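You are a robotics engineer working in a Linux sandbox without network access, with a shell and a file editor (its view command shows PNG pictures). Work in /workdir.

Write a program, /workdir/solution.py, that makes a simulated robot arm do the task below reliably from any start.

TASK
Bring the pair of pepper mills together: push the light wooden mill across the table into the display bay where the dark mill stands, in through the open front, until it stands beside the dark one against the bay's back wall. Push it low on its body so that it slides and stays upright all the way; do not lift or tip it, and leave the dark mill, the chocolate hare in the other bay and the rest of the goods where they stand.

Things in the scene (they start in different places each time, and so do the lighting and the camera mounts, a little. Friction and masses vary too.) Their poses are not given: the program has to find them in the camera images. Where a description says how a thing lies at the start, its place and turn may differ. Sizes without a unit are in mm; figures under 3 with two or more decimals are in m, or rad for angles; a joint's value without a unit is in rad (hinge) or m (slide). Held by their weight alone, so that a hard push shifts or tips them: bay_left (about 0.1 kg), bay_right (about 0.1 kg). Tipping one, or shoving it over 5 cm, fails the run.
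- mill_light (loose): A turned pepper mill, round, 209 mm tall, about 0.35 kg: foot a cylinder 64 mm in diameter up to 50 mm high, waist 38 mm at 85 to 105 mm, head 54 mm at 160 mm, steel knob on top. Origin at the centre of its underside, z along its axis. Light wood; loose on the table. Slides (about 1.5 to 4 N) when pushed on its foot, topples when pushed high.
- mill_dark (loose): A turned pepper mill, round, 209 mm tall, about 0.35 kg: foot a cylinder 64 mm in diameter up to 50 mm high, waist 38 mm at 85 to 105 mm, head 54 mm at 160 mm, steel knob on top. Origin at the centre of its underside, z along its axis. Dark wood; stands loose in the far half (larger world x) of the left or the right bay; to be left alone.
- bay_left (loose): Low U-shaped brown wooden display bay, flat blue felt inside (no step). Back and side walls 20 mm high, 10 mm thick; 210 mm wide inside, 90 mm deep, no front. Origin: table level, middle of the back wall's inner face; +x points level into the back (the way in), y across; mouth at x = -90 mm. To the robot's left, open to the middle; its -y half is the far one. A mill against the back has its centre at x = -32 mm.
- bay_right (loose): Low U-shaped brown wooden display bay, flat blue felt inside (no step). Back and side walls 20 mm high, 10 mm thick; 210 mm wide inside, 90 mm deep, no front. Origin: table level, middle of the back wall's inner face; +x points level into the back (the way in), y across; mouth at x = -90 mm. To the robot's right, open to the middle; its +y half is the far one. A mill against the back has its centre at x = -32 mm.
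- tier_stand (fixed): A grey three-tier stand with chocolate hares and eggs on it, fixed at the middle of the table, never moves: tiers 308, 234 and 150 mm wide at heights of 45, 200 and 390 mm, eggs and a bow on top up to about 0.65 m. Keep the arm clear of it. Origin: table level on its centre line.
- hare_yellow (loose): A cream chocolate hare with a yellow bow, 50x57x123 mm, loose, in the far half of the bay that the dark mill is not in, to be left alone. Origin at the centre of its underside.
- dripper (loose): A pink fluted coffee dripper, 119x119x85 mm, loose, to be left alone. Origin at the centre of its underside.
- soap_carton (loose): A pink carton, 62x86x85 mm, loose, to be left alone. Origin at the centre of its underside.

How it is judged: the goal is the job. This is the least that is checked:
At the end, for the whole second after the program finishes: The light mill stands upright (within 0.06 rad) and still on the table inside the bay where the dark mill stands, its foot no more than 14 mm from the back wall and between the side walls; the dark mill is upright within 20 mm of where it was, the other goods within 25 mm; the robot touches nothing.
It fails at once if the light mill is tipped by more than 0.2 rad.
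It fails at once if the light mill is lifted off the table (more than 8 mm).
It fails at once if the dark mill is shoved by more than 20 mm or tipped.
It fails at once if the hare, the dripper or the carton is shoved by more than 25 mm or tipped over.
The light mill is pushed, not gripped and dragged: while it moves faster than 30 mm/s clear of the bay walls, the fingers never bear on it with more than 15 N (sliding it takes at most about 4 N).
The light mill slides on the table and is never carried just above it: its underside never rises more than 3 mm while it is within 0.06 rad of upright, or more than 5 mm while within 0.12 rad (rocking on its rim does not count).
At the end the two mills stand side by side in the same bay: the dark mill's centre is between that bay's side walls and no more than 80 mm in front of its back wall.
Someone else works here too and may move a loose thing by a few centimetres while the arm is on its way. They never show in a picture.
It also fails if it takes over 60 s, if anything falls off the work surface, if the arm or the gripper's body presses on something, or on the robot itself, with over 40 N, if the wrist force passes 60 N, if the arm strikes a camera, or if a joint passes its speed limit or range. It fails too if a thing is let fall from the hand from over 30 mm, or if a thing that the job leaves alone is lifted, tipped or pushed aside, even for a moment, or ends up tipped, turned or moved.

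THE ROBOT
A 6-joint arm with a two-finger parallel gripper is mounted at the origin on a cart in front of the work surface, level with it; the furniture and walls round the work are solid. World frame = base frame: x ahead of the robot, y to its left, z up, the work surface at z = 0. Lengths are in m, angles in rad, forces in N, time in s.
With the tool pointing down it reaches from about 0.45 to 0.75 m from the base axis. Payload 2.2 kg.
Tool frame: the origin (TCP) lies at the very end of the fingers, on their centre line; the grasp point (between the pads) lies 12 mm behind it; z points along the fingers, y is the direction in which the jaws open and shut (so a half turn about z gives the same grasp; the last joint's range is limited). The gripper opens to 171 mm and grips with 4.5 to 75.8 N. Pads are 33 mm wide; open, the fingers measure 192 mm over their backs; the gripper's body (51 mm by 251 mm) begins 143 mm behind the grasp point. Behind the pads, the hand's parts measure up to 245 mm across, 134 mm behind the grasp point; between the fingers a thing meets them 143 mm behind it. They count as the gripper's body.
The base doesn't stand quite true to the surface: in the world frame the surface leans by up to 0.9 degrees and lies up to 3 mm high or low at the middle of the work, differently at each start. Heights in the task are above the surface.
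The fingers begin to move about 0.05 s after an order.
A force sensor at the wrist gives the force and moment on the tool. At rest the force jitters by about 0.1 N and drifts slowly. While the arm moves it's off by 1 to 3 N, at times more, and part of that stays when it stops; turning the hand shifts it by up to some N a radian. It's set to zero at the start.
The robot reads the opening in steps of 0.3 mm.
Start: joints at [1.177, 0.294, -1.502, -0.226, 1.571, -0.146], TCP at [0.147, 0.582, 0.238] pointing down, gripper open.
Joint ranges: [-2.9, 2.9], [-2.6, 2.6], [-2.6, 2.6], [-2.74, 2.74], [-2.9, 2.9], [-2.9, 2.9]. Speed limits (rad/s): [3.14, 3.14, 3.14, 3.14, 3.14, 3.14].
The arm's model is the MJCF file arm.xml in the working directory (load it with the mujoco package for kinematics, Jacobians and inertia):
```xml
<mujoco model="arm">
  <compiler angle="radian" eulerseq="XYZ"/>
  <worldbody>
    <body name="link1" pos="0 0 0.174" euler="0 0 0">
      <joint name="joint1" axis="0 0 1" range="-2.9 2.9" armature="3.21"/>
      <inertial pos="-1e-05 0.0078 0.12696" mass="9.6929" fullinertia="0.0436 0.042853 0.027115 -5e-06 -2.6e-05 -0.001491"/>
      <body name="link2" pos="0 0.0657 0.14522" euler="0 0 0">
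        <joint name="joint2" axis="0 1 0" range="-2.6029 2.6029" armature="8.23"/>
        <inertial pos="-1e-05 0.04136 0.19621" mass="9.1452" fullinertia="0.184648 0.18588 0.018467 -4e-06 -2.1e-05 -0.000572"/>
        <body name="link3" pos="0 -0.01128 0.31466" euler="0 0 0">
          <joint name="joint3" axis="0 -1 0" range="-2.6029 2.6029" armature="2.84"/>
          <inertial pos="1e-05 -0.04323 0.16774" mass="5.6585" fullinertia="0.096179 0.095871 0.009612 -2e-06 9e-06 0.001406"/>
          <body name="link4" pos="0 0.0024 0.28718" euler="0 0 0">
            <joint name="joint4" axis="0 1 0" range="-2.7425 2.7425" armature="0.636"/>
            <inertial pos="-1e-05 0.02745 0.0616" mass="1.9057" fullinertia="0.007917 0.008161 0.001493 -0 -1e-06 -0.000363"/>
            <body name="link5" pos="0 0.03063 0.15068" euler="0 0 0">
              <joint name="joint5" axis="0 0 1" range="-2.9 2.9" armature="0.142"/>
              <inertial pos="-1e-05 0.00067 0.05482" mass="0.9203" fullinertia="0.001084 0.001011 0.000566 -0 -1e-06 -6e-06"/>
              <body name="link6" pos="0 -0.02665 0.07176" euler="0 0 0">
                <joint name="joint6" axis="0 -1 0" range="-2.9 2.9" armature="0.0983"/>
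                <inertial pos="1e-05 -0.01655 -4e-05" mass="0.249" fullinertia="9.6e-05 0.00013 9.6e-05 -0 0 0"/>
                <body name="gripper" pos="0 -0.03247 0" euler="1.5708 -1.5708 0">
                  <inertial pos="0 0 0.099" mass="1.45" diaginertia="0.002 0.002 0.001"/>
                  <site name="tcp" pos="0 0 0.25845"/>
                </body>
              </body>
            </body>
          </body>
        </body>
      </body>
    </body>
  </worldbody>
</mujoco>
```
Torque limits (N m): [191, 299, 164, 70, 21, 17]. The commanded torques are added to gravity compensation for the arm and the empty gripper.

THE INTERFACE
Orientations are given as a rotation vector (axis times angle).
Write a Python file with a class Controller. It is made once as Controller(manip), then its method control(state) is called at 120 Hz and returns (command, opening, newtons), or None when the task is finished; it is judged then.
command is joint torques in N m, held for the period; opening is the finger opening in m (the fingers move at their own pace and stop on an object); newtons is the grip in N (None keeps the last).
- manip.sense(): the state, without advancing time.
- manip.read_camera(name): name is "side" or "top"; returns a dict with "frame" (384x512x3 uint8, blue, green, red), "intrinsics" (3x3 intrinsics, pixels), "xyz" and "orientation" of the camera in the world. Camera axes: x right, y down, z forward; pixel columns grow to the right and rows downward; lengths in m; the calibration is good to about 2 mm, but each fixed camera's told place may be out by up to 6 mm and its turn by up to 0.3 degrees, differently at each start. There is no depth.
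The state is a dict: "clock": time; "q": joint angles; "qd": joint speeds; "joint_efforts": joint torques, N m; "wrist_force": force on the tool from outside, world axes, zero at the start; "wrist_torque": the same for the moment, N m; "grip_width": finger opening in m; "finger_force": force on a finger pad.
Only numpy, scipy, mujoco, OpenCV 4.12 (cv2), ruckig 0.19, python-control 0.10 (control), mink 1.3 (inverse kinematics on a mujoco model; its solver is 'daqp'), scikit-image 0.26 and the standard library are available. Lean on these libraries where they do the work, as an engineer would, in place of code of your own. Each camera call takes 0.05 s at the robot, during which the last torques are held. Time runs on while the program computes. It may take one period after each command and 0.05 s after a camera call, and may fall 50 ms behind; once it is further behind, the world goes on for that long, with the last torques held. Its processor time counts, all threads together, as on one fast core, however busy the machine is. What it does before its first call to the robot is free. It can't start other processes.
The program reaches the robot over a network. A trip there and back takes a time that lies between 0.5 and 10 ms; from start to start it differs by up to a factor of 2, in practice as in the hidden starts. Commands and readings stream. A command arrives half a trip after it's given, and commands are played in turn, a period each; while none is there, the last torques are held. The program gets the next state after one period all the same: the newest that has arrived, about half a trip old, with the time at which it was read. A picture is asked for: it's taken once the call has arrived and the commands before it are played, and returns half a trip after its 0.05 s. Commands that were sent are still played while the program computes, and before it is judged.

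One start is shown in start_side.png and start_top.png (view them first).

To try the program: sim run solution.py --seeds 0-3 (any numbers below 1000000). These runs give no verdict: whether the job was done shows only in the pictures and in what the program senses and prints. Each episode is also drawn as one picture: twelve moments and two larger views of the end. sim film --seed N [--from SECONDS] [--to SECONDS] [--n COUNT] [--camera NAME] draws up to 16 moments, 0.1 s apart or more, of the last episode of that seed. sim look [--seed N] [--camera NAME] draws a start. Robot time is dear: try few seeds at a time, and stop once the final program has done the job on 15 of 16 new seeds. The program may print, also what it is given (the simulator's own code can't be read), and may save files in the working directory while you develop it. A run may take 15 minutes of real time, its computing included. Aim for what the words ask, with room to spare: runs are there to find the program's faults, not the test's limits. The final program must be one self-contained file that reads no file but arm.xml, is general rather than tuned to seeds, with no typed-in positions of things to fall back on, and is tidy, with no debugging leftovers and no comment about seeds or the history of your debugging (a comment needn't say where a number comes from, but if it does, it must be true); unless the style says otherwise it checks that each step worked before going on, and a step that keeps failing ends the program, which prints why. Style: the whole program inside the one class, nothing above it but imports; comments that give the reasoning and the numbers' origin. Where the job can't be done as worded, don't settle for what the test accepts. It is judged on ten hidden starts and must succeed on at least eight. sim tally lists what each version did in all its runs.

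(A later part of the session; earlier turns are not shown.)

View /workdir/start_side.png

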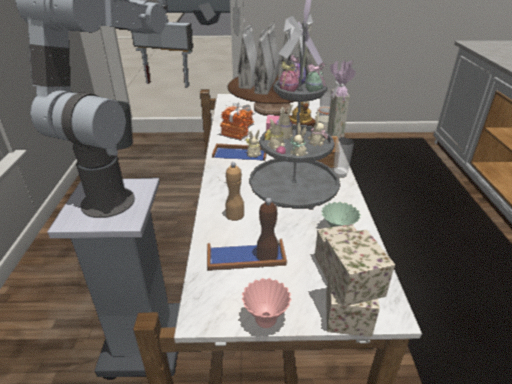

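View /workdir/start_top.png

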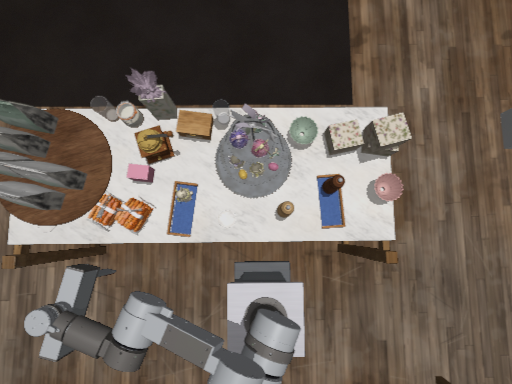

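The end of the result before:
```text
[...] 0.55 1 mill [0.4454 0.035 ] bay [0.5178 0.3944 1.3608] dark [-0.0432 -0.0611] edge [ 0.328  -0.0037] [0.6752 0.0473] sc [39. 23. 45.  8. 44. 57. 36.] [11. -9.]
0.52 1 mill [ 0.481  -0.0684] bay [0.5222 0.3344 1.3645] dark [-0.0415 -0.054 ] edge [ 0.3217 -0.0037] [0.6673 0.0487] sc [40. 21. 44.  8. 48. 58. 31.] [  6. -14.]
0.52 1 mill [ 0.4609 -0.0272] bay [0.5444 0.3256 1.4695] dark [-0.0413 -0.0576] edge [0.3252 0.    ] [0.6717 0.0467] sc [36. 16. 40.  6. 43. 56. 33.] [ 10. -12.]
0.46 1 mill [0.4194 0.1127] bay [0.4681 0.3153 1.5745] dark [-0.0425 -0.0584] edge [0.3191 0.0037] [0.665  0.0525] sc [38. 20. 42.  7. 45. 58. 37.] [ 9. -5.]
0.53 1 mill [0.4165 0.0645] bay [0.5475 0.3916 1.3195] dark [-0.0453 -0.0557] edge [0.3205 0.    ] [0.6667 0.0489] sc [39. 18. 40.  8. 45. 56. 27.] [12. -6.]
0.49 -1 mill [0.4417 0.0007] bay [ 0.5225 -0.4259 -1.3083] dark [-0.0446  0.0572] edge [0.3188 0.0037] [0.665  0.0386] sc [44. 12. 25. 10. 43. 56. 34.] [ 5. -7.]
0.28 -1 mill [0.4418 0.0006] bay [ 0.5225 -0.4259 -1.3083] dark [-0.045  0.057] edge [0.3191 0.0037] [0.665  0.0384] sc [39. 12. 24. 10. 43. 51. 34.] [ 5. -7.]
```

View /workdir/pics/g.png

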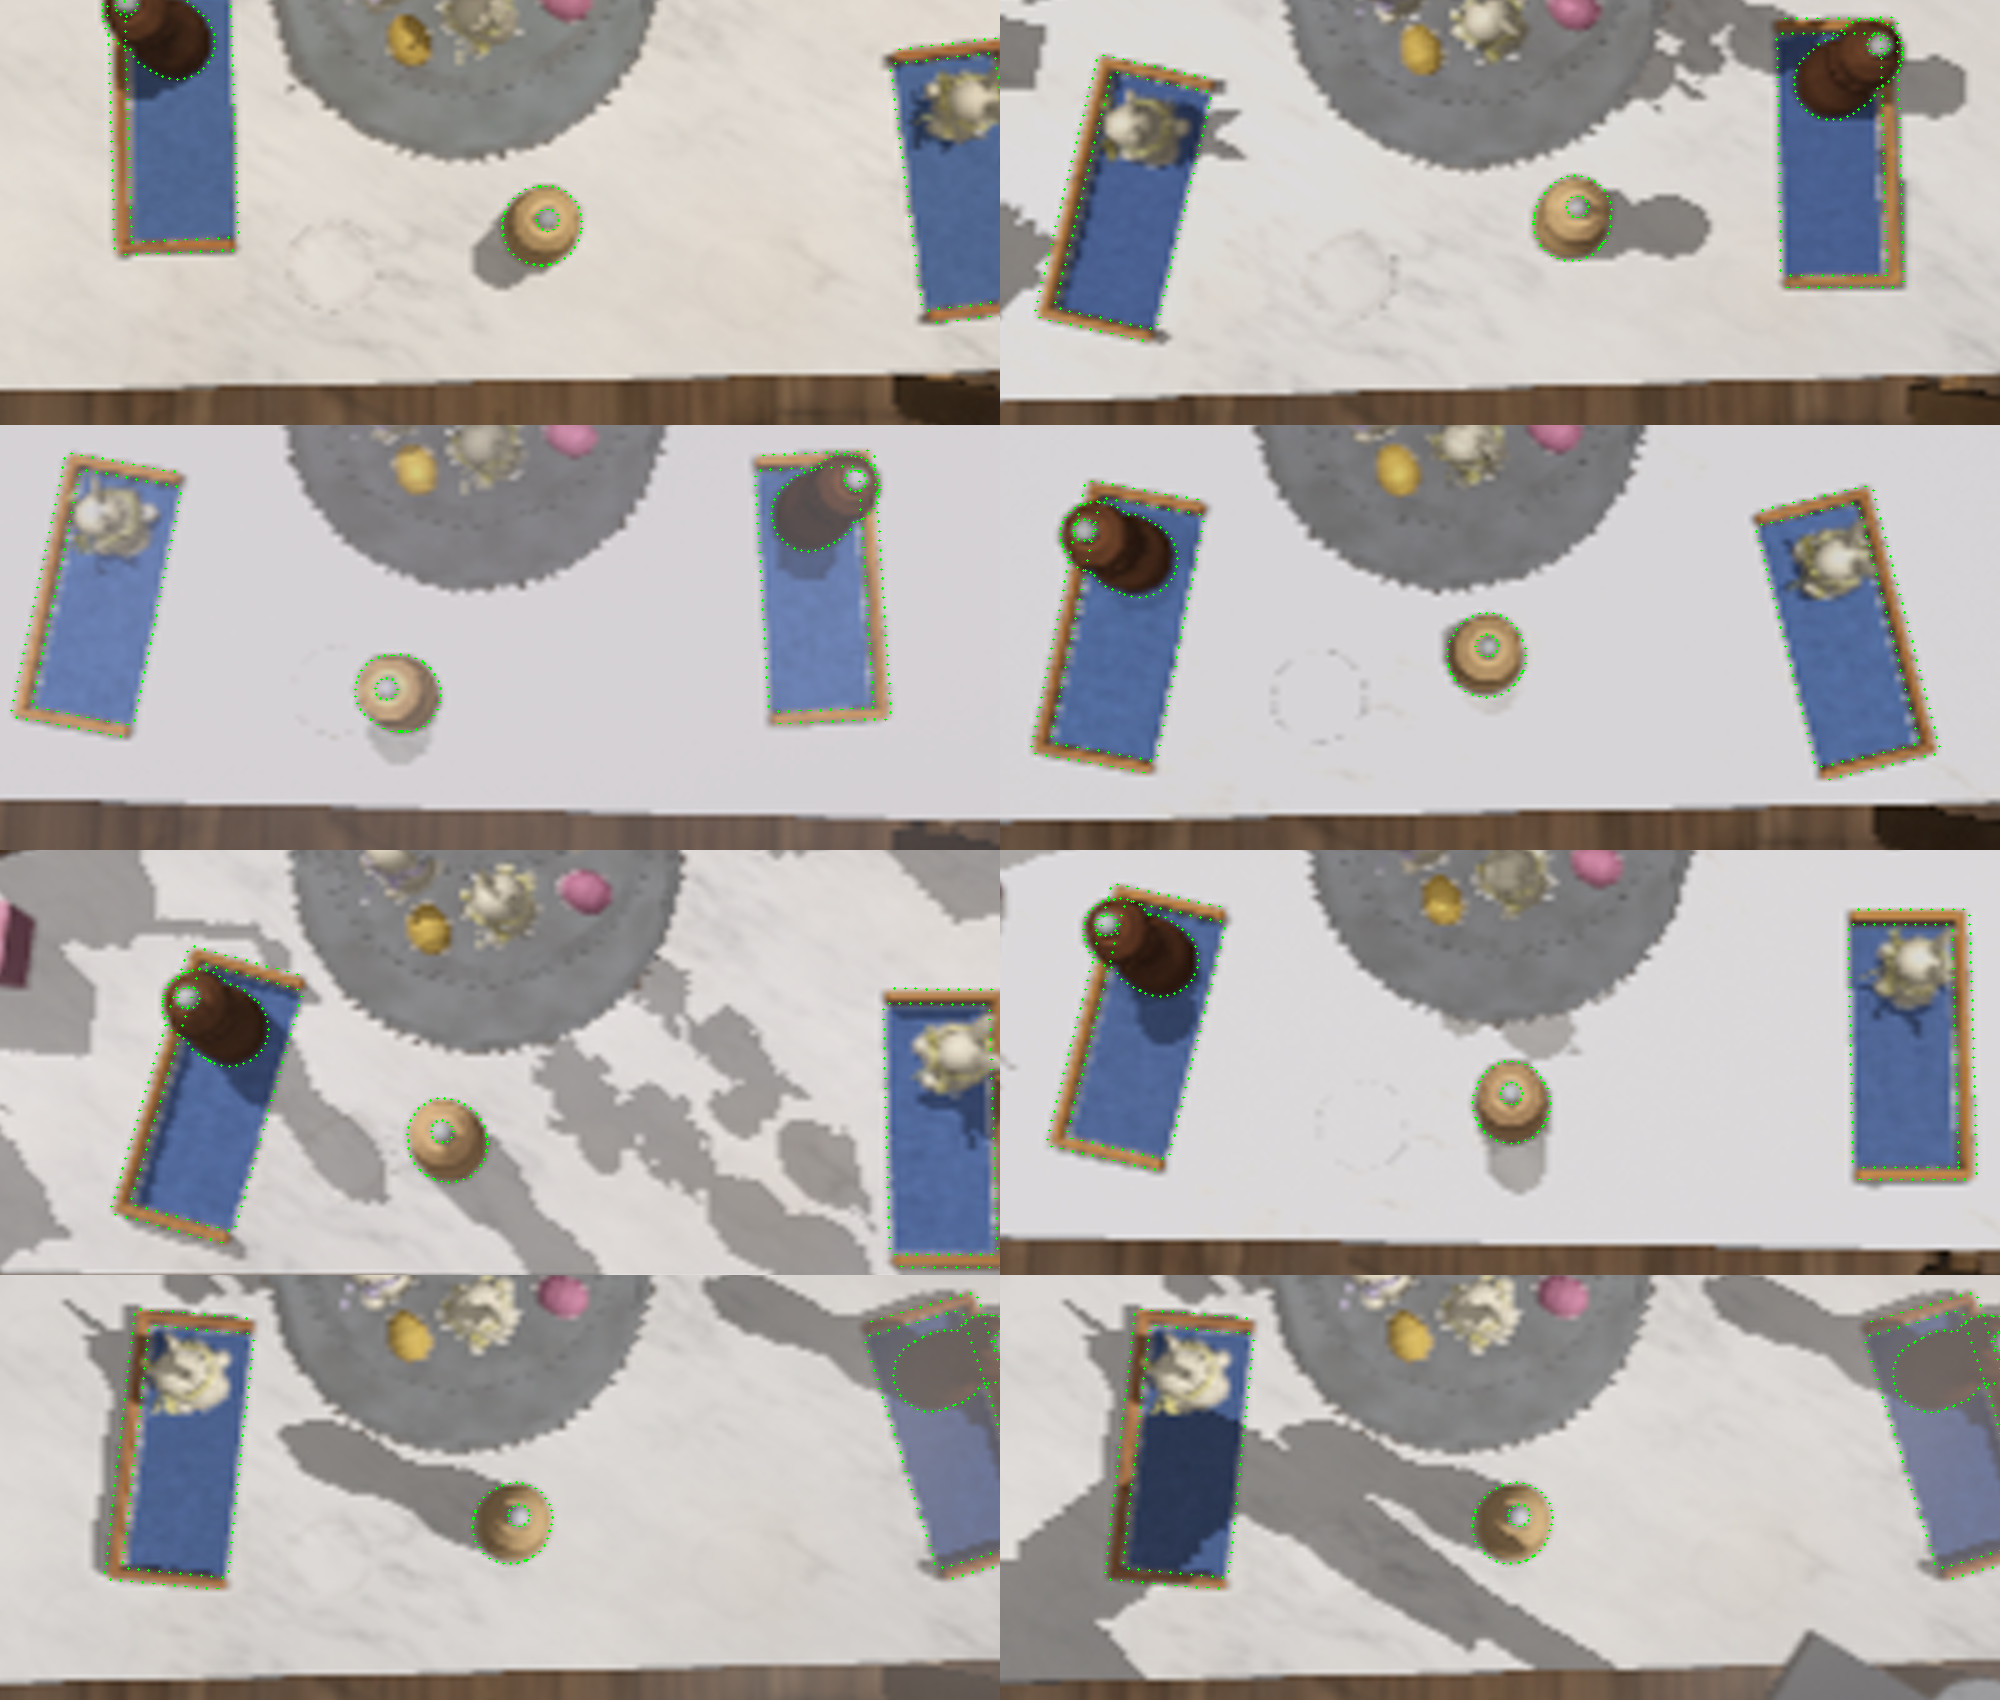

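```bash
cd /workdir; cat > dev/plan.py <<'E'
import numpy as np,pickle,time,sys
from scipy.interpolate import BSpline
from scipy.optimize import least_squares
W=0.048;R=0.032
def hand(s):
    x,y,yaw,tilt,roll=np.moveaxis(s,-1,0)
    o=0*x
    u=np.stack([np.cos(yaw),np.sin(yaw),o],-1);l=np.stack([-np.sin(yaw),np.cos(yaw),o],-1);up=np.stack([o,o,o+1],-1)
    c=lambda a:np.cos(a)[...,None];sn=lambda a:np.sin(a)[...,None]
    n=c(roll)*up-sn(roll)*l
    Z=sn(tilt)*u-c(tilt)*n;X=c(tilt)*u+sn(tilt)*n;Y=np.cross(Z,X)
    tcp=np.stack([x,y,o],-1)-np.sqrt(R*R-(W/2*c(roll))**2)*u-0.0165*X
    tcp[...,2]=0.007+0.0165*X[...,2]+(W/2+0.0105)*np.hypot(Y[...,2],0.02)
    return tcp,X,Y,Z
def margins(s,sc):
    tcp,X,Y,Z=hand(s);m=s[...,:2]
    def pts(P): P=np.array(P);return tcp[...,None,:]+P[:,:1]*X[...,None,:]+P[:,1:2]*Y[...,None,:]+P[:,2:]*Z[...,None,:]
    def dist(P,c): return np.linalg.norm(P[...,:2]-c[:2],axis=-1)
    body=pts([(a,b,c) for a in(-.0255,.0255) for b in(-.1255,.1255) for c in(-.155,-.205,-.255)])
    tips=pts([(a,b,0) for a in(-.0165,.0165) for b in(-W/2-.0105,W/2+.0105)])
    o={}
    o['tier2']=dist(body,sc['stand']).min(-1)-.125,.04
    o['tier1']=np.minimum(dist(tips,sc['stand']).min(-1),dist(m,sc['stand'])-R)-.163,.025
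    o['edge']=m[...,0]-sc['edge'][0]-R,.035
    P=tcp-.31757*Z;rad=np.linalg.norm(P[...,:2],axis=-1);q1=np.arctan2(P[...,1],P[...,0])-np.arcsin(.08745/rad)
    b=np.arctan2(Z[...,0]*np.cos(q1)+Z[...,1]*np.sin(q1),-Z[...,2])
    r4=np.sqrt(rad**2-.08745**2)-.22244*np.cos(b);z4=P[...,2]-.22244*np.sin(b)
    o['elbow']=np.hypot(r4,z4-.31922)-.1623,.03
    o['column']=r4-.068-.055,.03
    head=np.concatenate([m,0*m[...,:1]+.175],-1)-tcp
    o['head']=(head*X).sum(-1)-.0255-.027,.025
    def box(c,z,r):
        h=np.array([c[0],c[1],z])-tcp+.205*Z
        return np.linalg.norm(np.maximum(np.abs(np.stack([(h*A).sum(-1) for A in(X,Y,Z)],-1))-[.0255,.1255,.05],0),axis=-1)-r
    o['dark']=np.minimum(box(sc['dark'],.17,.03),dist(m,sc['dark'])-2*R),.025
    o['hare']=box(sc['hare'],.095,.035),.03
    bay=sc['bay'];c,sn=np.cos(bay[2]),np.sin(bay[2]);Rb=np.array([[c,-sn],[sn,c]])
    def wall(p):
        p=(p-bay[:2])@Rb;return np.hypot(np.minimum(p[...,0]+.09,0),np.abs(p[...,1])-.11)-.005
    o['wall']=np.minimum(wall(m)-R,wall(tips[...,:2]).min(-1)),.02
    return o
def plan(sc,useroll=1,K=6,N=30):
    bay=sc['bay'];side=sc['side'];c,sn=np.cos(bay[2]),np.sin(bay[2]);Rb=np.array([[c,-sn],[sn,c]])
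    goal=bay[:2]+Rb@[-.034,side*.04]
    t=np.r_[[0]*3,np.linspace(0,1,K-2),[1]*3];u=np.linspace(0,1,N);B=BSpline(t,np.eye(K),3);B0,B1,B2=B(u),B(u,1),B(u,2)
    g=np.convolve(t[1:-1],np.ones(3)/3,'valid')
    C=np.c_[sc['mill'][:2]+g[:,None]*(goal-sc['mill'][:2]),np.tile([side*np.pi/2,.5,0],(K,1))]
    free=np.ones((K,5),bool);free[[0,-1],:2]=False;free[:,1]=False;free[:,4]=useroll
    def res(v):
        c=np.broadcast_to(C,v.shape[:-1]+C.shape).copy();c[...,free]=v
        s,d=B0@c,B1@c
        skew=np.angle((d[...,0]+1j*d[...,1])*np.exp(-1j*s[...,2]))
        r=[np.maximum(w-m,0)/w*3 for m,w in margins(s,sc).values()]
        r+=[np.maximum(abs(skew)-.3,0)*10,skew*.3,(s[...,3]-.45)*1.0,np.maximum(s[...,3]-.65,0)*10,s[...,4]*1.0]+list(np.moveaxis((B2@c)*[.2,.2,.04,.04,.04],-1,0))+list(np.moveaxis(d[...,2:]*.2,-1,0))
        return np.concatenate(r,-1),s,skew
    def jac(v):
        r=res(v+np.vstack([np.zeros(len(v)),1e-5*np.eye(len(v))]))[0];return (r[1:]-r[0]).T/1e-5
    r=least_squares(lambda v:res(v)[0],C[free],jac,x_scale='jac',max_nfev=60,ftol=1e-4)
    return res(r.x)[1:]+(r.nfev,)
if __name__=='__main__':
  np.set_printoptions(precision=2,suppress=True,linewidth=200)
  for ur in(0,1):
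    for i,sc in enumerate(pickle.load(open('data/scenes.pkl','rb'))[:17]):
        t=time.time();s,sk,n=plan(sc,ur);t=time.time()-t
        print(i,sc['side'],f'{t:.2f}',n,' '.join(f'{k}={m.min()*1e3:.0f}' for k,(m,w) in margins(s,sc).items()),'skew',np.r_[sk.min(),sk.max()],'tilt',np.r_[s[:,3].min(),s[:,3].max()],'roll',np.r_[s[:,4].min(),s[:,4].max()])
E
OMP_NUM_THREADS=1 python dev/plan.py
```

```text
0 1 0.21 22 tier2=-2 tier1=24 edge=92 elbow=4 column=43 head=14 dark=38 hare=109 wall=2 skew [0.03 0.4 ] tilt [0.18 0.68] roll [0. 0.]
1 -1 0.15 19 tier2=24 tier1=27 edge=106 elbow=29 column=24 head=24 dark=23 hare=115 wall=26 skew [-0.42 -0.32] tilt [0.25 0.72] roll [0. 0.]
2 -1 0.13 14 tier2=26 tier1=46 edge=72 elbow=25 column=22 head=49 dark=32 hare=77 wall=19 skew [-0.31  0.11] tilt [0.44 0.71] roll [0. 0.]
3 -1 0.18 17 tier2=23 tier1=37 edge=77 elbow=23 column=23 head=50 dark=34 hare=28 wall=22 skew [-0.31 -0.17] tilt [0.45 0.73] roll [0. 0.]
4 1 0.13 19 tier2=1 tier1=26 edge=93 elbow=-0 column=39 head=14 dark=35 hare=72 wall=9 skew [0.13 0.32] tilt [0.18 0.68] roll [0. 0.]
5 -1 0.16 19 tier2=24 tier1=40 edge=67 elbow=21 column=25 head=55 dark=37 hare=94 wall=25 skew [-0.31 -0.13] tilt [0.5  0.74] roll [0. 0.]
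6 -1 0.12 13 tier2=27 tier1=62 edge=33 elbow=17 column=29 head=55 dark=40 hare=81 wall=15 skew [-0.31  0.31] tilt [0.49 0.72] roll [0. 0.]
7 1 0.08 9 tier2=11 tier1=24 edge=44 elbow=15 column=54 head=21 dark=35 hare=78 wall=17 skew [-0.32  0.38] tilt [0.23 0.73] roll [0. 0.]
8 1 0.08 16 tier2=14 tier1=57 edge=33 elbow=11 column=50 head=22 dark=33 hare=147 wall=16 skew [-0.35  0.31] tilt [0.24 0.68] roll [0. 0.]
9 -1 0.11 16 tier2=23 tier1=46 edge=71 elbow=23 column=21 head=46 dark=35 hare=103 wall=19 skew [-0.31  0.15] tilt [0.42 0.72] roll [0. 0.]
10 1 0.08 12 tier2=2 tier1=42 edge=47 elbow=15 column=54 head=16 dark=24 hare=162 wall=20 skew [-0.35  0.37] tilt [0.2  0.77] roll [0. 0.]
11 1 0.14 21 tier2=16 tier1=35 edge=48 elbow=14 column=54 head=23 dark=38 hare=121 wall=17 skew [-0.33  0.38] tilt [0.24 0.71] roll [0. 0.]
12 1 0.16 21 tier2=13 tier1=25 edge=40 elbow=11 column=50 head=22 dark=30 hare=38 wall=14 skew [-0.35  0.35] tilt [0.24 0.69] roll [0. 0.]
13 1 0.17 25 tier2=9 tier1=26 edge=88 elbow=4 column=43 head=15 dark=34 hare=71 wall=6 skew [0.25 0.4 ] tilt [0.19 0.7 ] roll [0. 0.]
14 1 0.13 20 tier2=6 tier1=54 edge=56 elbow=11 column=51 head=17 dark=34 hare=145 wall=17 skew [-0.17  0.38] tilt [0.2  0.76] roll [0. 0.]
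15 1 0.07 13 tier2=11 tier1=55 edge=43 elbow=14 column=53 head=20 dark=32 hare=176 wall=18 skew [-0.32  0.36] tilt [0.22 0.69] roll [0. 0.]
16 -1 0.06 17 tier2=21 tier1=32 edge=91 elbow=24 column=21 head=44 dark=29 hare=77 wall=27 skew [-0.31 -0.3 ] tilt [0.41 0.72] roll [0. 0.]
0 1 0.12 26 tier2=22 tier1=31 edge=72 elbow=18 column=44 head=20 dark=37 hare=139 wall=17 skew [0.27 0.35] tilt [0.23 0.67] roll [-0.58  0.42]
1 -1 0.07 16 tier2=23 tier1=27 edge=106 elbow=29 column=22 head=30 dark=23 hare=105 wall=33 skew [-0.33 -0.29] tilt [0.34 0.66] roll [-0.17  0.4 ]
2 -1 0.14 29 tier2=33 tier1=50 edge=72 elbow=24 column=28 head=54 dark=28 hare=47 wall=30 skew [-0.31 -0.29] tilt [0.5  0.67] roll [-0.37  0.04]
3 -1 0.27 60 tier2=26 tier1=36 edge=35 elbow=17 column=30 head=48 dark=36 hare=71 wall=20 skew [-0.32  0.28] tilt [0.48 0.72] roll [-0.    0.31]
4 1 0.12 23 tier2=22 tier1=61 edge=47 elbow=21 column=60 head=21 dark=35 hare=116 wall=15 skew [0.25 0.32] tilt [0.25 0.46] roll [-0.41  0.42]
5 -1 0.39 55 tier2=25 tier1=37 edge=32 elbow=19 column=29 head=47 dark=39 hare=146 wall=20 skew [-0.32  0.31] tilt [0.48 0.72] roll [-0.    0.32]
6 -1 0.18 22 tier2=31 tier1=59 edge=61 elbow=22 column=28 head=52 dark=40 hare=59 wall=18 skew [-0.32 -0.26] tilt [0.49 0.68] roll [-0.43  0.22]
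7 1 0.15 21 tier2=15 tier1=16 edge=27 elbow=19 column=57 head=23 dark=35 hare=132 wall=18 skew [-0.26  0.33] tilt [0.24 0.68] roll [-0.55  0.16]
8 1 0.12 29 tier2=27 tier1=57 edge=38 elbow=24 column=63 head=23 dark=32 hare=141 wall=16 skew [0.26 0.31] tilt [0.26 0.51] roll [-0.18  0.39]
9 -1 0.12 27 tier2=32 tier1=51 edge=71 elbow=23 column=28 head=54 dark=31 hare=52 wall=26 skew [-0.32 -0.29] tilt [0.49 0.67] roll [-0.43  0.05]
10 1 0.12 28 tier2=22 tier1=14 edge=37 elbow=24 column=63 head=23 dark=28 hare=169 wall=16 skew [0.27 0.34] tilt [0.25 0.71] roll [-0.72  0.55]
11 1 0.09 25 tier2=19 tier1=21 edge=28 elbow=20 column=59 head=23 dark=38 hare=159 wall=18 skew [-0.24  0.33] tilt [0.25 0.65] roll [-0.46  0.11]
12 1 0.12 31 tier2=25 tier1=25 edge=43 elbow=24 column=63 head=22 dark=30 hare=30 wall=16 skew [0.23 0.32] tilt [0.26 0.61] roll [-0.26  0.38]
13 1 0.13 28 tier2=24 tier1=25 edge=60 elbow=24 column=48 head=21 dark=33 hare=77 wall=15 skew [0.24 0.34] tilt [0.24 0.66] roll [-0.54  0.32]
14 1 0.16 34 tier2=20 tier1=31 edge=55 elbow=22 column=61 head=20 dark=23 hare=155 wall=18 skew [0.3  0.33] tilt [0.23 0.75] roll [-0.51  0.5 ]
15 1 0.28 33 tier2=14 tier1=41 edge=26 elbow=20 column=57 head=21 dark=31 hare=221 wall=17 skew [-0.32  0.32] tilt [0.24 0.68] roll [-0.35  0.12]
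16 -1 0.15 18 tier2=24 tier1=23 edge=88 elbow=27 column=23 head=50 dark=33 hare=133 wall=23 skew [-0.3  0. ] tilt [0.45 0.7 ] roll [-0.08  0.48]
```

```bash
cd /workdir; cat > dev/plan2.py <<'E'
import numpy as np,pickle,time,sys
R=0.032
def hand(s):
    x,y,yaw,tilt,roll=np.moveaxis(s,-1,0)
    o=0*x
    u=np.stack([np.cos(yaw),np.sin(yaw),o],-1);l=np.stack([-np.sin(yaw),np.cos(yaw),o],-1);up=np.stack([o,o,o+1],-1)
    c=lambda a:np.cos(a)[...,None];sn=lambda a:np.sin(a)[...,None]
    n=c(roll)*up-sn(roll)*l
    Z=sn(tilt)*u-c(tilt)*n;Y=c(tilt)*u+sn(tilt)*n;X=np.cross(Y,Z)
    tcp=np.stack([x,y,o],-1)-R*u-0.0105*Y
    tcp[...,2]=0.008+0.0165*abs(X[...,2])+0.0105*abs(Y[...,2])
    return tcp,X,Y,Z
def margins(s,sc):
    tcp,X,Y,Z=hand(s);m=s[...,:2]
    def pts(P): P=np.array(P);return tcp[...,None,:]+P[:,:1]*X[...,None,:]+P[:,1:2]*Y[...,None,:]+P[:,2:]*Z[...,None,:]
    def dist(P,c): return np.linalg.norm(P[...,:2]-c[...,:2],axis=-1)
    body=pts([(a,b,c) for a in(-.0255,.0255) for b in(-.1255,0,.1255) for c in(-.155,-.255)])
    o={}
    o['tier2']=np.minimum((dist(body,sc['stand'])-np.where(body[...,2]<.09,.163,.125)).min(-1),dist(pts([(0,0,-.28),(0,0,-.37)]),sc['stand']).min(-1)-.16),.04
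    o['low']=body[...,2].min(-1)-.02,.04
    P=tcp-.31757*Z;rad=np.linalg.norm(P[...,:2],axis=-1);q1=np.arctan2(P[...,1],P[...,0])-np.arcsin(.08745/rad)
    b=np.arctan2(Z[...,0]*np.cos(q1)+Z[...,1]*np.sin(q1),-Z[...,2])
    r4=np.sqrt(rad**2-.08745**2)-.22244*np.cos(b);z4=P[...,2]-.22244*np.sin(b)
    o['elbow']=np.hypot(r4,z4-.31922)-.1623,.03
    o['column']=r4-.068-.055,.03
    def box(c,z,r):
        h=np.concatenate([c[...,:2],0*c[...,:1]+z],-1)-tcp+.2*Z
        return np.linalg.norm(np.maximum(np.abs(np.stack([(h*A).sum(-1) for A in(X,Y,Z)],-1))-[.0255,.1255,.055],0),axis=-1)-r
    mill=lambda c:np.minimum(box(c,.162,.028),box(c,.199,.01))
    o['head']=mill(m),.025
    o['dark']=mill(sc['dark']),.03
    o['hare']=np.minimum(box(sc['hare'],.095,.032),box(sc['hare'],.05,.032)),.03
    return o
def path(sc):
    bay=sc['bay'];side=sc['side'];c,sn=np.cos(bay[2]),np.sin(bay[2]);Rb=np.array([[c,-sn],[sn,c]])
    goal=bay[:2]+Rb@[-.034,side*.04];gate=bay[:2]+Rb@[-.10,side*.04]
    p=sc['mill'][:2].copy();out=[]
    for tgt in(gate,goal):
      while np.linalg.norm(tgt-p)>1e-4:
        d=tgt-p;L=np.linalg.norm(d);h=np.arctan2(d[1],d[0]);e=sc['stand'][:2]-p;D=np.linalg.norm(e)
        a=np.arctan2(e[1],e[0]);half=np.arcsin(min(1,.215/D))
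        if side*(h-a)<half and L>D*np.cos(half): h=a+side*half
        L=L/np.ceil(L/.05);q=p+L*np.array([np.cos(h),np.sin(h)]);out.append((p,q,h));p=q
    return out
def best(sc,p,q,h,extra=0.005):
    A,F=map(np.ravel,np.meshgrid(np.arange(.1,.85,.05),np.arange(-.6,.61,.05)))
    u=np.array([np.cos(h),np.sin(h)])
    s=np.stack([np.c_[np.tile(np.r_[w,h],(len(A),1)),A,F] for w in(p-extra*u,p,q)])
    M=margins(s,sc);r=np.min([np.minimum(m/w,1).min(0) for m,w in M.values()],0)
    k=(r-.3*F**2-.3*(A-.6)**2).argmax()
    return A[k],F[k],{n:m[:,k].min() for n,(m,w) in M.items()}
if __name__=='__main__':
  np.set_printoptions(precision=2,suppress=True,linewidth=220)
  for i,sc in enumerate(pickle.load(open('data/scenes.pkl','rb'))[:17]):
        P=path(sc);B=[best(sc,*s,.04 if j==0 else .005) for j,s in enumerate(P)]
        print(i,sc['side'],' '.join(f'{k}={min(b[2][k] for b in B)*1e3:.0f}' for k in B[0][2]),'  ',' '.join(f'{b[0]:.2f}/{b[1]:.2f}' for b in B))
E
OMP_NUM_THREADS=1 python dev/plan2.py
```

```text
0 1 tier2=31 low=31 elbow=28 column=32 head=20 dark=106 hare=90    0.65/-0.25 0.65/-0.20 0.70/0.00 0.65/0.15 0.70/0.15 0.10/-0.55 0.40/-0.45 0.40/-0.45
1 -1 tier2=42 low=46 elbow=43 column=46 head=27 dark=111 hare=108    0.60/0.30 0.60/0.30 0.60/0.30 0.60/0.30 0.55/0.35 0.55/0.35
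2 -1 tier2=41 low=38 elbow=36 column=30 head=23 dark=102 hare=132    0.65/-0.25 0.65/-0.20 0.65/-0.20 0.65/0.20 0.65/0.25 0.60/0.30 0.60/0.30 0.60/0.30
3 -1 tier2=58 low=38 elbow=27 column=30 head=23 dark=104 hare=71    0.60/0.30 0.65/0.25 0.65/0.20 0.65/0.20 0.65/0.25 0.65/0.25 0.65/0.25 0.60/0.30 0.60/0.30 0.60/0.30
4 1 tier2=49 low=32 elbow=27 column=32 head=27 dark=100 hare=79    0.60/-0.30 0.65/-0.25 0.65/-0.25 0.70/0.00 0.70/0.00 0.70/0.00 0.70/0.00 0.10/-0.55 0.65/-0.25
5 -1 tier2=37 low=32 elbow=28 column=30 head=23 dark=103 hare=74    0.60/0.30 0.65/0.25 0.65/0.20 0.65/-0.20 0.70/0.00 0.65/0.20 0.65/0.20 0.65/0.25
6 -1 tier2=40 low=38 elbow=27 column=28 head=23 dark=108 hare=106    0.60/-0.30 0.65/-0.25 0.65/-0.20 0.65/0.20 0.65/0.25 0.65/0.25 0.65/0.25 0.60/0.35 0.60/0.30
7 1 tier2=34 low=32 elbow=26 column=60 head=20 dark=28 hare=32    0.60/-0.30 0.65/-0.25 0.65/-0.20 0.70/0.00 0.70/0.00 0.65/-0.15 0.65/0.25 0.65/0.20
8 1 tier2=35 low=32 elbow=45 column=81 head=23 dark=26 hare=92    0.60/0.30 0.65/0.25 0.65/0.20 0.70/0.00 0.70/0.00 0.70/0.00 0.65/0.25 0.65/0.20
9 -1 tier2=42 low=38 elbow=54 column=33 head=23 dark=102 hare=152    0.65/-0.25 0.65/-0.20 0.65/-0.20 0.65/-0.20 0.65/0.20 0.60/0.30 0.60/0.30 0.60/0.30 0.60/0.30
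10 1 tier2=46 low=32 elbow=27 column=66 head=23 dark=22 hare=66    0.65/-0.20 0.70/0.00 0.70/0.00 0.70/0.00 0.60/0.30 0.65/0.25
11 1 tier2=36 low=32 elbow=55 column=39 head=23 dark=42 hare=63    0.65/0.20 0.70/0.00 0.70/0.00 0.70/0.00 0.70/0.00 0.70/0.00 0.65/0.25 0.60/-0.30
12 1 tier2=27 low=30 elbow=27 column=30 head=14 dark=45 hare=20    0.60/0.20 0.70/0.20 0.65/-0.25 0.70/0.00 0.70/0.00 0.70/0.00 0.70/0.00 0.65/0.20 0.65/-0.20
13 1 tier2=52 low=32 elbow=17 column=39 head=18 dark=106 hare=17    0.45/-0.35 0.60/-0.30 0.70/0.00 0.70/0.00 0.70/0.00 0.70/0.00 0.55/-0.35 0.55/-0.35
14 1 tier2=46 low=32 elbow=40 column=77 head=23 dark=62 hare=134    0.65/0.20 0.65/0.20 0.65/0.20 0.70/0.00 0.70/0.00
15 1 tier2=40 low=38 elbow=50 column=38 head=23 dark=71 hare=198    0.65/0.25 0.65/0.20 0.65/0.20 0.65/0.20 0.65/0.20 0.60/-0.30 0.60/-0.30
16 -1 tier2=48 low=38 elbow=34 column=30 head=27 dark=102 hare=103    0.65/0.25 0.65/0.25 0.65/0.25 0.65/0.25 0.60/0.30 0.60/0.30 0.60/0.30 0.60/0.30 0.60/0.30
```

```bash
cd /workdir; cat > dev/geo.py <<'E'
import mujoco,numpy as np,pickle,sys
sys.path.insert(0,'dev')
from scipy.spatial.transform import Rotation as Rot
def model():
    s=mujoco.MjSpec.from_file('arm.xml');C=mujoco.mjtGeom.mjGEOM_CYLINDER;B=mujoco.mjtGeom.mjGEOM_BOX
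    def cyl(b,n,a,c,r): (s.worldbody if b is None else s.body(b)).add_geom(name=n,type=C,fromto=list(a)+list(c),size=[r,0,0])
    def box(b,n,p,h): (s.worldbody if b is None else s.body(b)).add_geom(name=n,type=B,pos=p,size=h)
    cyl(None,'col',(0,0,0),(0,0,.25),.07);box(None,'cart',(0,0,-.02),(.15,.16,.02))
    cyl('link2','sh',(0,-.16,0),(0,.10,0),.075);box('link2','upper',(0,.075,.16),(.05,.03,.16))
    cyl('link3','elbow',(0,-.12,0),(0,.11,0),.07);box('link3','fore',(0,-.085,.15),(.04,.028,.15))
    cyl('link4','j4',(0,-.11,0),(0,.06,0),.055);cyl('link4','l4',(0,.03,.05),(0,.03,.18),.043)
    cyl('link5','wrist',(0,.045,.07176),(0,-.065,.07176),.036)
    box('gripper','body',(0,0,.052),(.0255,.1255,.052));box('gripper','fing',(0,0,.18),(.0175,.0105,.078))
    return s.compile()
m=model();d=mujoco.MjData(m)
def ik(p,R,q):
    q=q.copy();J=np.zeros((6,6))
    for _ in range(60):
        d.qpos[:]=q;mujoco.mj_kinematics(m,d);mujoco.mj_comPos(m,d);mujoco.mj_jacSite(m,d,J[:3],J[3:],0)
        e=np.r_[p-d.site_xpos[0],Rot.from_matrix(R@d.site_xmat[0].reshape(3,3).T).as_rotvec()]
        if abs(e).max()<1e-6:return q
        dq=np.linalg.solve(J,e);q+=dq*min(1,.2/abs(dq).max())
    return q*np.nan
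def pose(x,y,h,side,pitch):
    u=np.array([np.cos(h),np.sin(h),0]);out=side*np.array([u[1],-u[0],0])
    Z=np.sin(pitch)*out-np.cos(pitch)*np.array([0,0,1]);Y=-side*u;X=np.cross(Y,Z)
    return np.array([x,y,.008+.0165*np.sin(pitch)])-.0425*u,np.c_[X,Y,Z]
def selfd():
    G=lambda n:m.geom(n).id
    return min((mujoco.mj_geomDistance(m,d,G(a),G(b),1,None),a,b) for a,b in [(a,b) for a in('wrist','body','l4','j4') for b in('col','sh','upper','cart')]+[('body','fore'),('wrist','fore'),('body','j4'),('body','l4'),('l4','elbow')])
def vis(x,y,eye):
    g=np.zeros(1,'i4');o=[]
    for z,r in((.2,.008),(.16,.027),(.04,.032)):
        n=0
        for a in np.arange(12)*np.pi/6:
            v=np.array([x+r*np.cos(a),y+r*np.sin(a),z])-eye;t=mujoco.mj_ray(m,d,eye,v,None,1,-1,g);n+=not(0<t<1)
        o.append(n)
    return o
if __name__=='__main__':
  np.set_printoptions(precision=2,suppress=True,linewidth=220)
  for side in(1,-1):
   for x in(.40,.43,.46,.50):
    for pitch in(.75,.9,1.05):
      q=np.array([-.4,.3,-1.9,1.5,-1.57,0]);row=[];Q=[]
      for y in side*np.array([-.1,0,.1,.2,.3,.38]):
        q=ik(*pose(x,y,side*np.pi/2,side,pitch),q);Q.append(q);s=selfd();row.append(f'{s[0]*1e3:3.0f}{s[1][0]}{s[2][0]} '+'/'.join('%2d'%k for k in vis(x,y,np.array([.39,.02,1.45]))))
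      print(side,x,pitch,' | '.join(row),np.min(Q,0),np.max(Q,0))
E
python dev/geo.py
python - <<'E'
import pickle,glob,numpy as np
from scipy.spatial.transform import Rotation as R
log,pics=pickle.load(open('/workdir/data/probe.pkl','rb'))
def ray(c,u): return c['xyz'],R.from_rotvec(c['orientation']).as_matrix()@np.linalg.solve(c['intrinsics'],[*u,1])
k=512/908
for us,ut in (((261,581),(1603-908,445)),):
  (a,u),(b,v)=ray(pics[2][1],np.array(us)*k),ray(pics[3][1],np.array(ut)*k)
  t=np.linalg.lstsq(np.c_[u,-v],b-a,rcond=None)[0];print(a+t[0]*u,b+t[1]*v)
E
```

```text
1 0.4 0.75  16bl 12/12/11 |  18bl 12/12/11 |   0bc 12/12/11 |  22bl  0/ 2/ 2 |  18bl  0/ 4/ 6 |   0bu 12/10/10 [-1.05  0.43 -1.92  1.61 -2.2   2.24] [ 0.84  1.15 -0.7   2.31 -1.04  3.83]
1 0.4 0.9  17bl 12/12/11 |  18bl 12/12/12 |  23bl 12/12/11 |  22bl 12/12/11 |  18bl 12/10/11 |  17bl 12/12/11 [-1.19  0.32 -2.16  1.34 -2.39  2.14] [ 0.91  1.06 -0.94  2.06 -0.9   3.82]
1 0.4 1.05  17bl 12/12/11 |   4wc 12/12/11 |  10wc 12/12/11 |  22bl 12/12/11 |  19bl 12/12/11 |  17bl 12/12/11 [-1.33  0.26 -2.38  1.04 -2.57  2.02] [ 0.97  1.   -1.13  1.8  -0.77  3.77]
1 0.43 0.75  17bl 12/12/11 |  19bl 12/12/12 |  23bl 12/12/10 |   0bu  0/ 2/ 0 |   0bu  0/ 0/ 4 |  17bl  8/ 8/10 [-0.94  0.51 -1.79  1.67 -2.15  2.36] [ 0.79  1.21 -0.56  2.36 -1.07  3.77]
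1 0.43 0.9  17bl 12/12/11 |  19bl 12/12/12 |  23bl 12/12/11 |   0bc 12/12/11 |  19bl  8/ 8/ 9 |  17bl 12/12/11 [-1.06  0.4  -2.04  1.39 -2.32  2.31] [ 0.85  1.08 -0.87  2.06 -0.94  3.76]
1 0.43 1.05  17bl 12/12/12 |  19bl 12/12/11 |  23bl 12/12/11 |  22bl 12/12/11 |  19bl 12/12/11 |  18bl 12/12/11 [-1.17  0.33 -2.26  1.08 -2.5   2.27] [ 0.9   1.   -1.1   1.79 -0.82  3.7 ]
1 0.46 0.75  17bl 12/12/12 |  20bl 12/12/12 |  23bl 12/11/ 9 |  22bl  0/ 0/ 0 |   0bu  0/ 0/ 1 |  18bl  0/ 6/ 6 [-0.84  0.58 -1.66  1.72 -2.11  2.45] [ 0.73  1.31 -0.35  2.45 -1.1   3.73]
1 0.46 0.9  17bl 12/12/12 |  20bl 12/12/12 |  23bl 12/12/11 |  22bl 12/12/10 |  19bl  0/ 6/ 6 |  18bl 12/12/11 [-0.94  0.47 -1.91  1.44 -2.26  2.43] [ 0.79  1.12 -0.78  2.09 -0.98  3.7 ]
1 0.46 1.05  17bl 12/12/12 |  20bl 12/12/12 |  23bl 12/12/11 |  22bl 12/12/11 |  20bl 12/12/11 |  18bl 12/12/11 [-1.04  0.4  -2.14  1.13 -2.42  2.44] [ 0.84  1.01 -1.05  1.79 -0.87  3.65]
1 0.5 0.75  18bl 12/12/11 |  21bl 12/12/12 |  23bl 12/ 9/ 8 |  23bl  0/ 0/ 0 |  20bl  0/ 0/ 0 |  18bl  0/ 3/ 6 [nan nan nan nan nan nan] [nan nan nan nan nan nan]
1 0.5 0.9  18bl 12/12/11 |  21bl 12/12/12 |  23bl 12/12/11 |  23bl 12/12/ 7 |  20bl  0/ 5/ 4 |   0bf 12/ 8/11 [-0.82  0.57 -1.74  1.51 -2.18  2.55] [ 0.72  1.2  -0.59  2.16 -1.03  3.64]
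1 0.5 1.05  18bl 12/12/11 |  21bl 12/12/12 |  23bl 12/12/11 |  23bl 12/12/11 |  21bl 12/12/11 |  19bl 12/12/11 [-0.9   0.49 -1.98  1.2  -2.32  2.58] [ 0.77  1.05 -0.95  1.81 -0.93  3.59]
-1 0.4 0.75  22bl  0/ 0/ 0 |  22bl  4/ 8/ 7 |  18bl 12/12/11 |  16bl 12/12/11 |   0bf 12/12/10 |  17bl 12/12/10 [-1.3   0.43 -1.94  1.61 -2.29  1.93] [ 0.27  1.41 -0.39  2.67 -1.39  3.34]
-1 0.4 0.9  22bl 12/10/ 9 |  22bl 12/12/12 |  17bl 12/12/11 |  17bl 12/12/11 |  17bl 12/12/11 |  17bl 12/12/11 [-1.39  0.32 -2.17  1.35 -2.45  1.86] [ 0.32  1.39 -0.56  2.53 -1.32  3.35]
-1 0.4 1.05  22bl 12/12/12 |   4wc 12/12/12 |  10wc 12/12/11 |  17bl 12/12/11 |   0bf 12/12/11 |  17bl 12/12/11 [-1.46  0.26 -2.39  1.04 -2.61  1.79] [ 0.37  1.46 -0.59  2.48 -1.25  3.33]
-1 0.43 0.75  22bl  0/ 0/ 0 |  23bl  2/ 4/ 5 |  18bl 12/12/11 |  17bl 12/12/11 |  17bl 12/12/10 |  17bl 12/12/10 [nan nan nan nan nan nan] [nan nan nan nan nan nan]
-1 0.43 0.9  22bl 12/10/ 8 |  23bl 12/12/11 |  18bl 12/12/11 |  17bl 12/12/11 |  17bl 12/12/11 |  17bl 12/12/11 [-1.31  0.39 -2.05  1.39 -2.43  1.98] [ 0.28  1.4  -0.47  2.52 -1.35  3.32]
-1 0.43 1.05  23bl 12/12/11 |  23bl 12/12/12 |  18bl 12/12/11 |  17bl 12/12/11 |  17bl 12/12/11 |  17bl 12/12/11 [-1.38  0.33 -2.27  1.08 -2.59  1.94] [ 0.32  1.41 -0.59  2.39 -1.3   3.3 ]
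-1 0.46 0.75  23bl  0/ 0/ 0 |  23bl  0/ 4/ 3 |  19bl 12/12/11 |  17bl 12/12/11 |  16bl 12/12/10 |  17bl 12/12/12 [nan nan nan nan nan nan] [nan nan nan nan nan nan]
-1 0.46 0.9  23bl 12/10/ 8 |  23bl 12/12/11 |  19bl 12/12/11 |  17bl 12/12/11 |  17bl 12/12/11 |  17bl 12/12/10 [-1.23  0.46 -1.92  1.44 -2.4   2.09] [ 0.24  1.44 -0.33  2.55 -1.38  3.29]
-1 0.46 1.05  23bl 12/12/11 |   0bc 12/12/11 |  19bl 12/12/11 |  17bl 12/12/11 |  17bl 12/12/11 |  17bl 12/12/11 [-1.3   0.39 -2.15  1.13 -2.56  2.08] [ 0.27  1.38 -0.57  2.33 -1.33  3.28]
-1 0.5 0.75  23bl  0/ 0/ 0 |  23bl  0/ 2/ 0 |  20bl 12/12/11 |  18bl 12/12/11 |  17bl 12/12/10 |  16bl 12/12/12 [nan nan nan nan nan nan] [nan nan nan nan nan nan]
-1 0.5 0.9  23bl 12/10/ 8 |  23bl 12/12/12 |  20bl 12/12/11 |  18bl 12/12/11 |  17bl 12/12/11 |  17bl 12/12/12 [nan nan nan nan nan nan] [nan nan nan nan nan nan]
-1 0.5 1.05  23bl 12/12/11 |  23bl 12/12/12 |  21bl 12/12/11 |  18bl 12/12/11 |  17bl 12/12/11 |  17bl 12/12/11 [-1.2   0.48 -1.99  1.2  -2.51  2.23] [ 0.23  1.38 -0.48  2.29 -1.37  3.26]
[ 0.25932686 -0.53778374  0.03888477] [ 0.25887742 -0.53785878  0.03895563]
```

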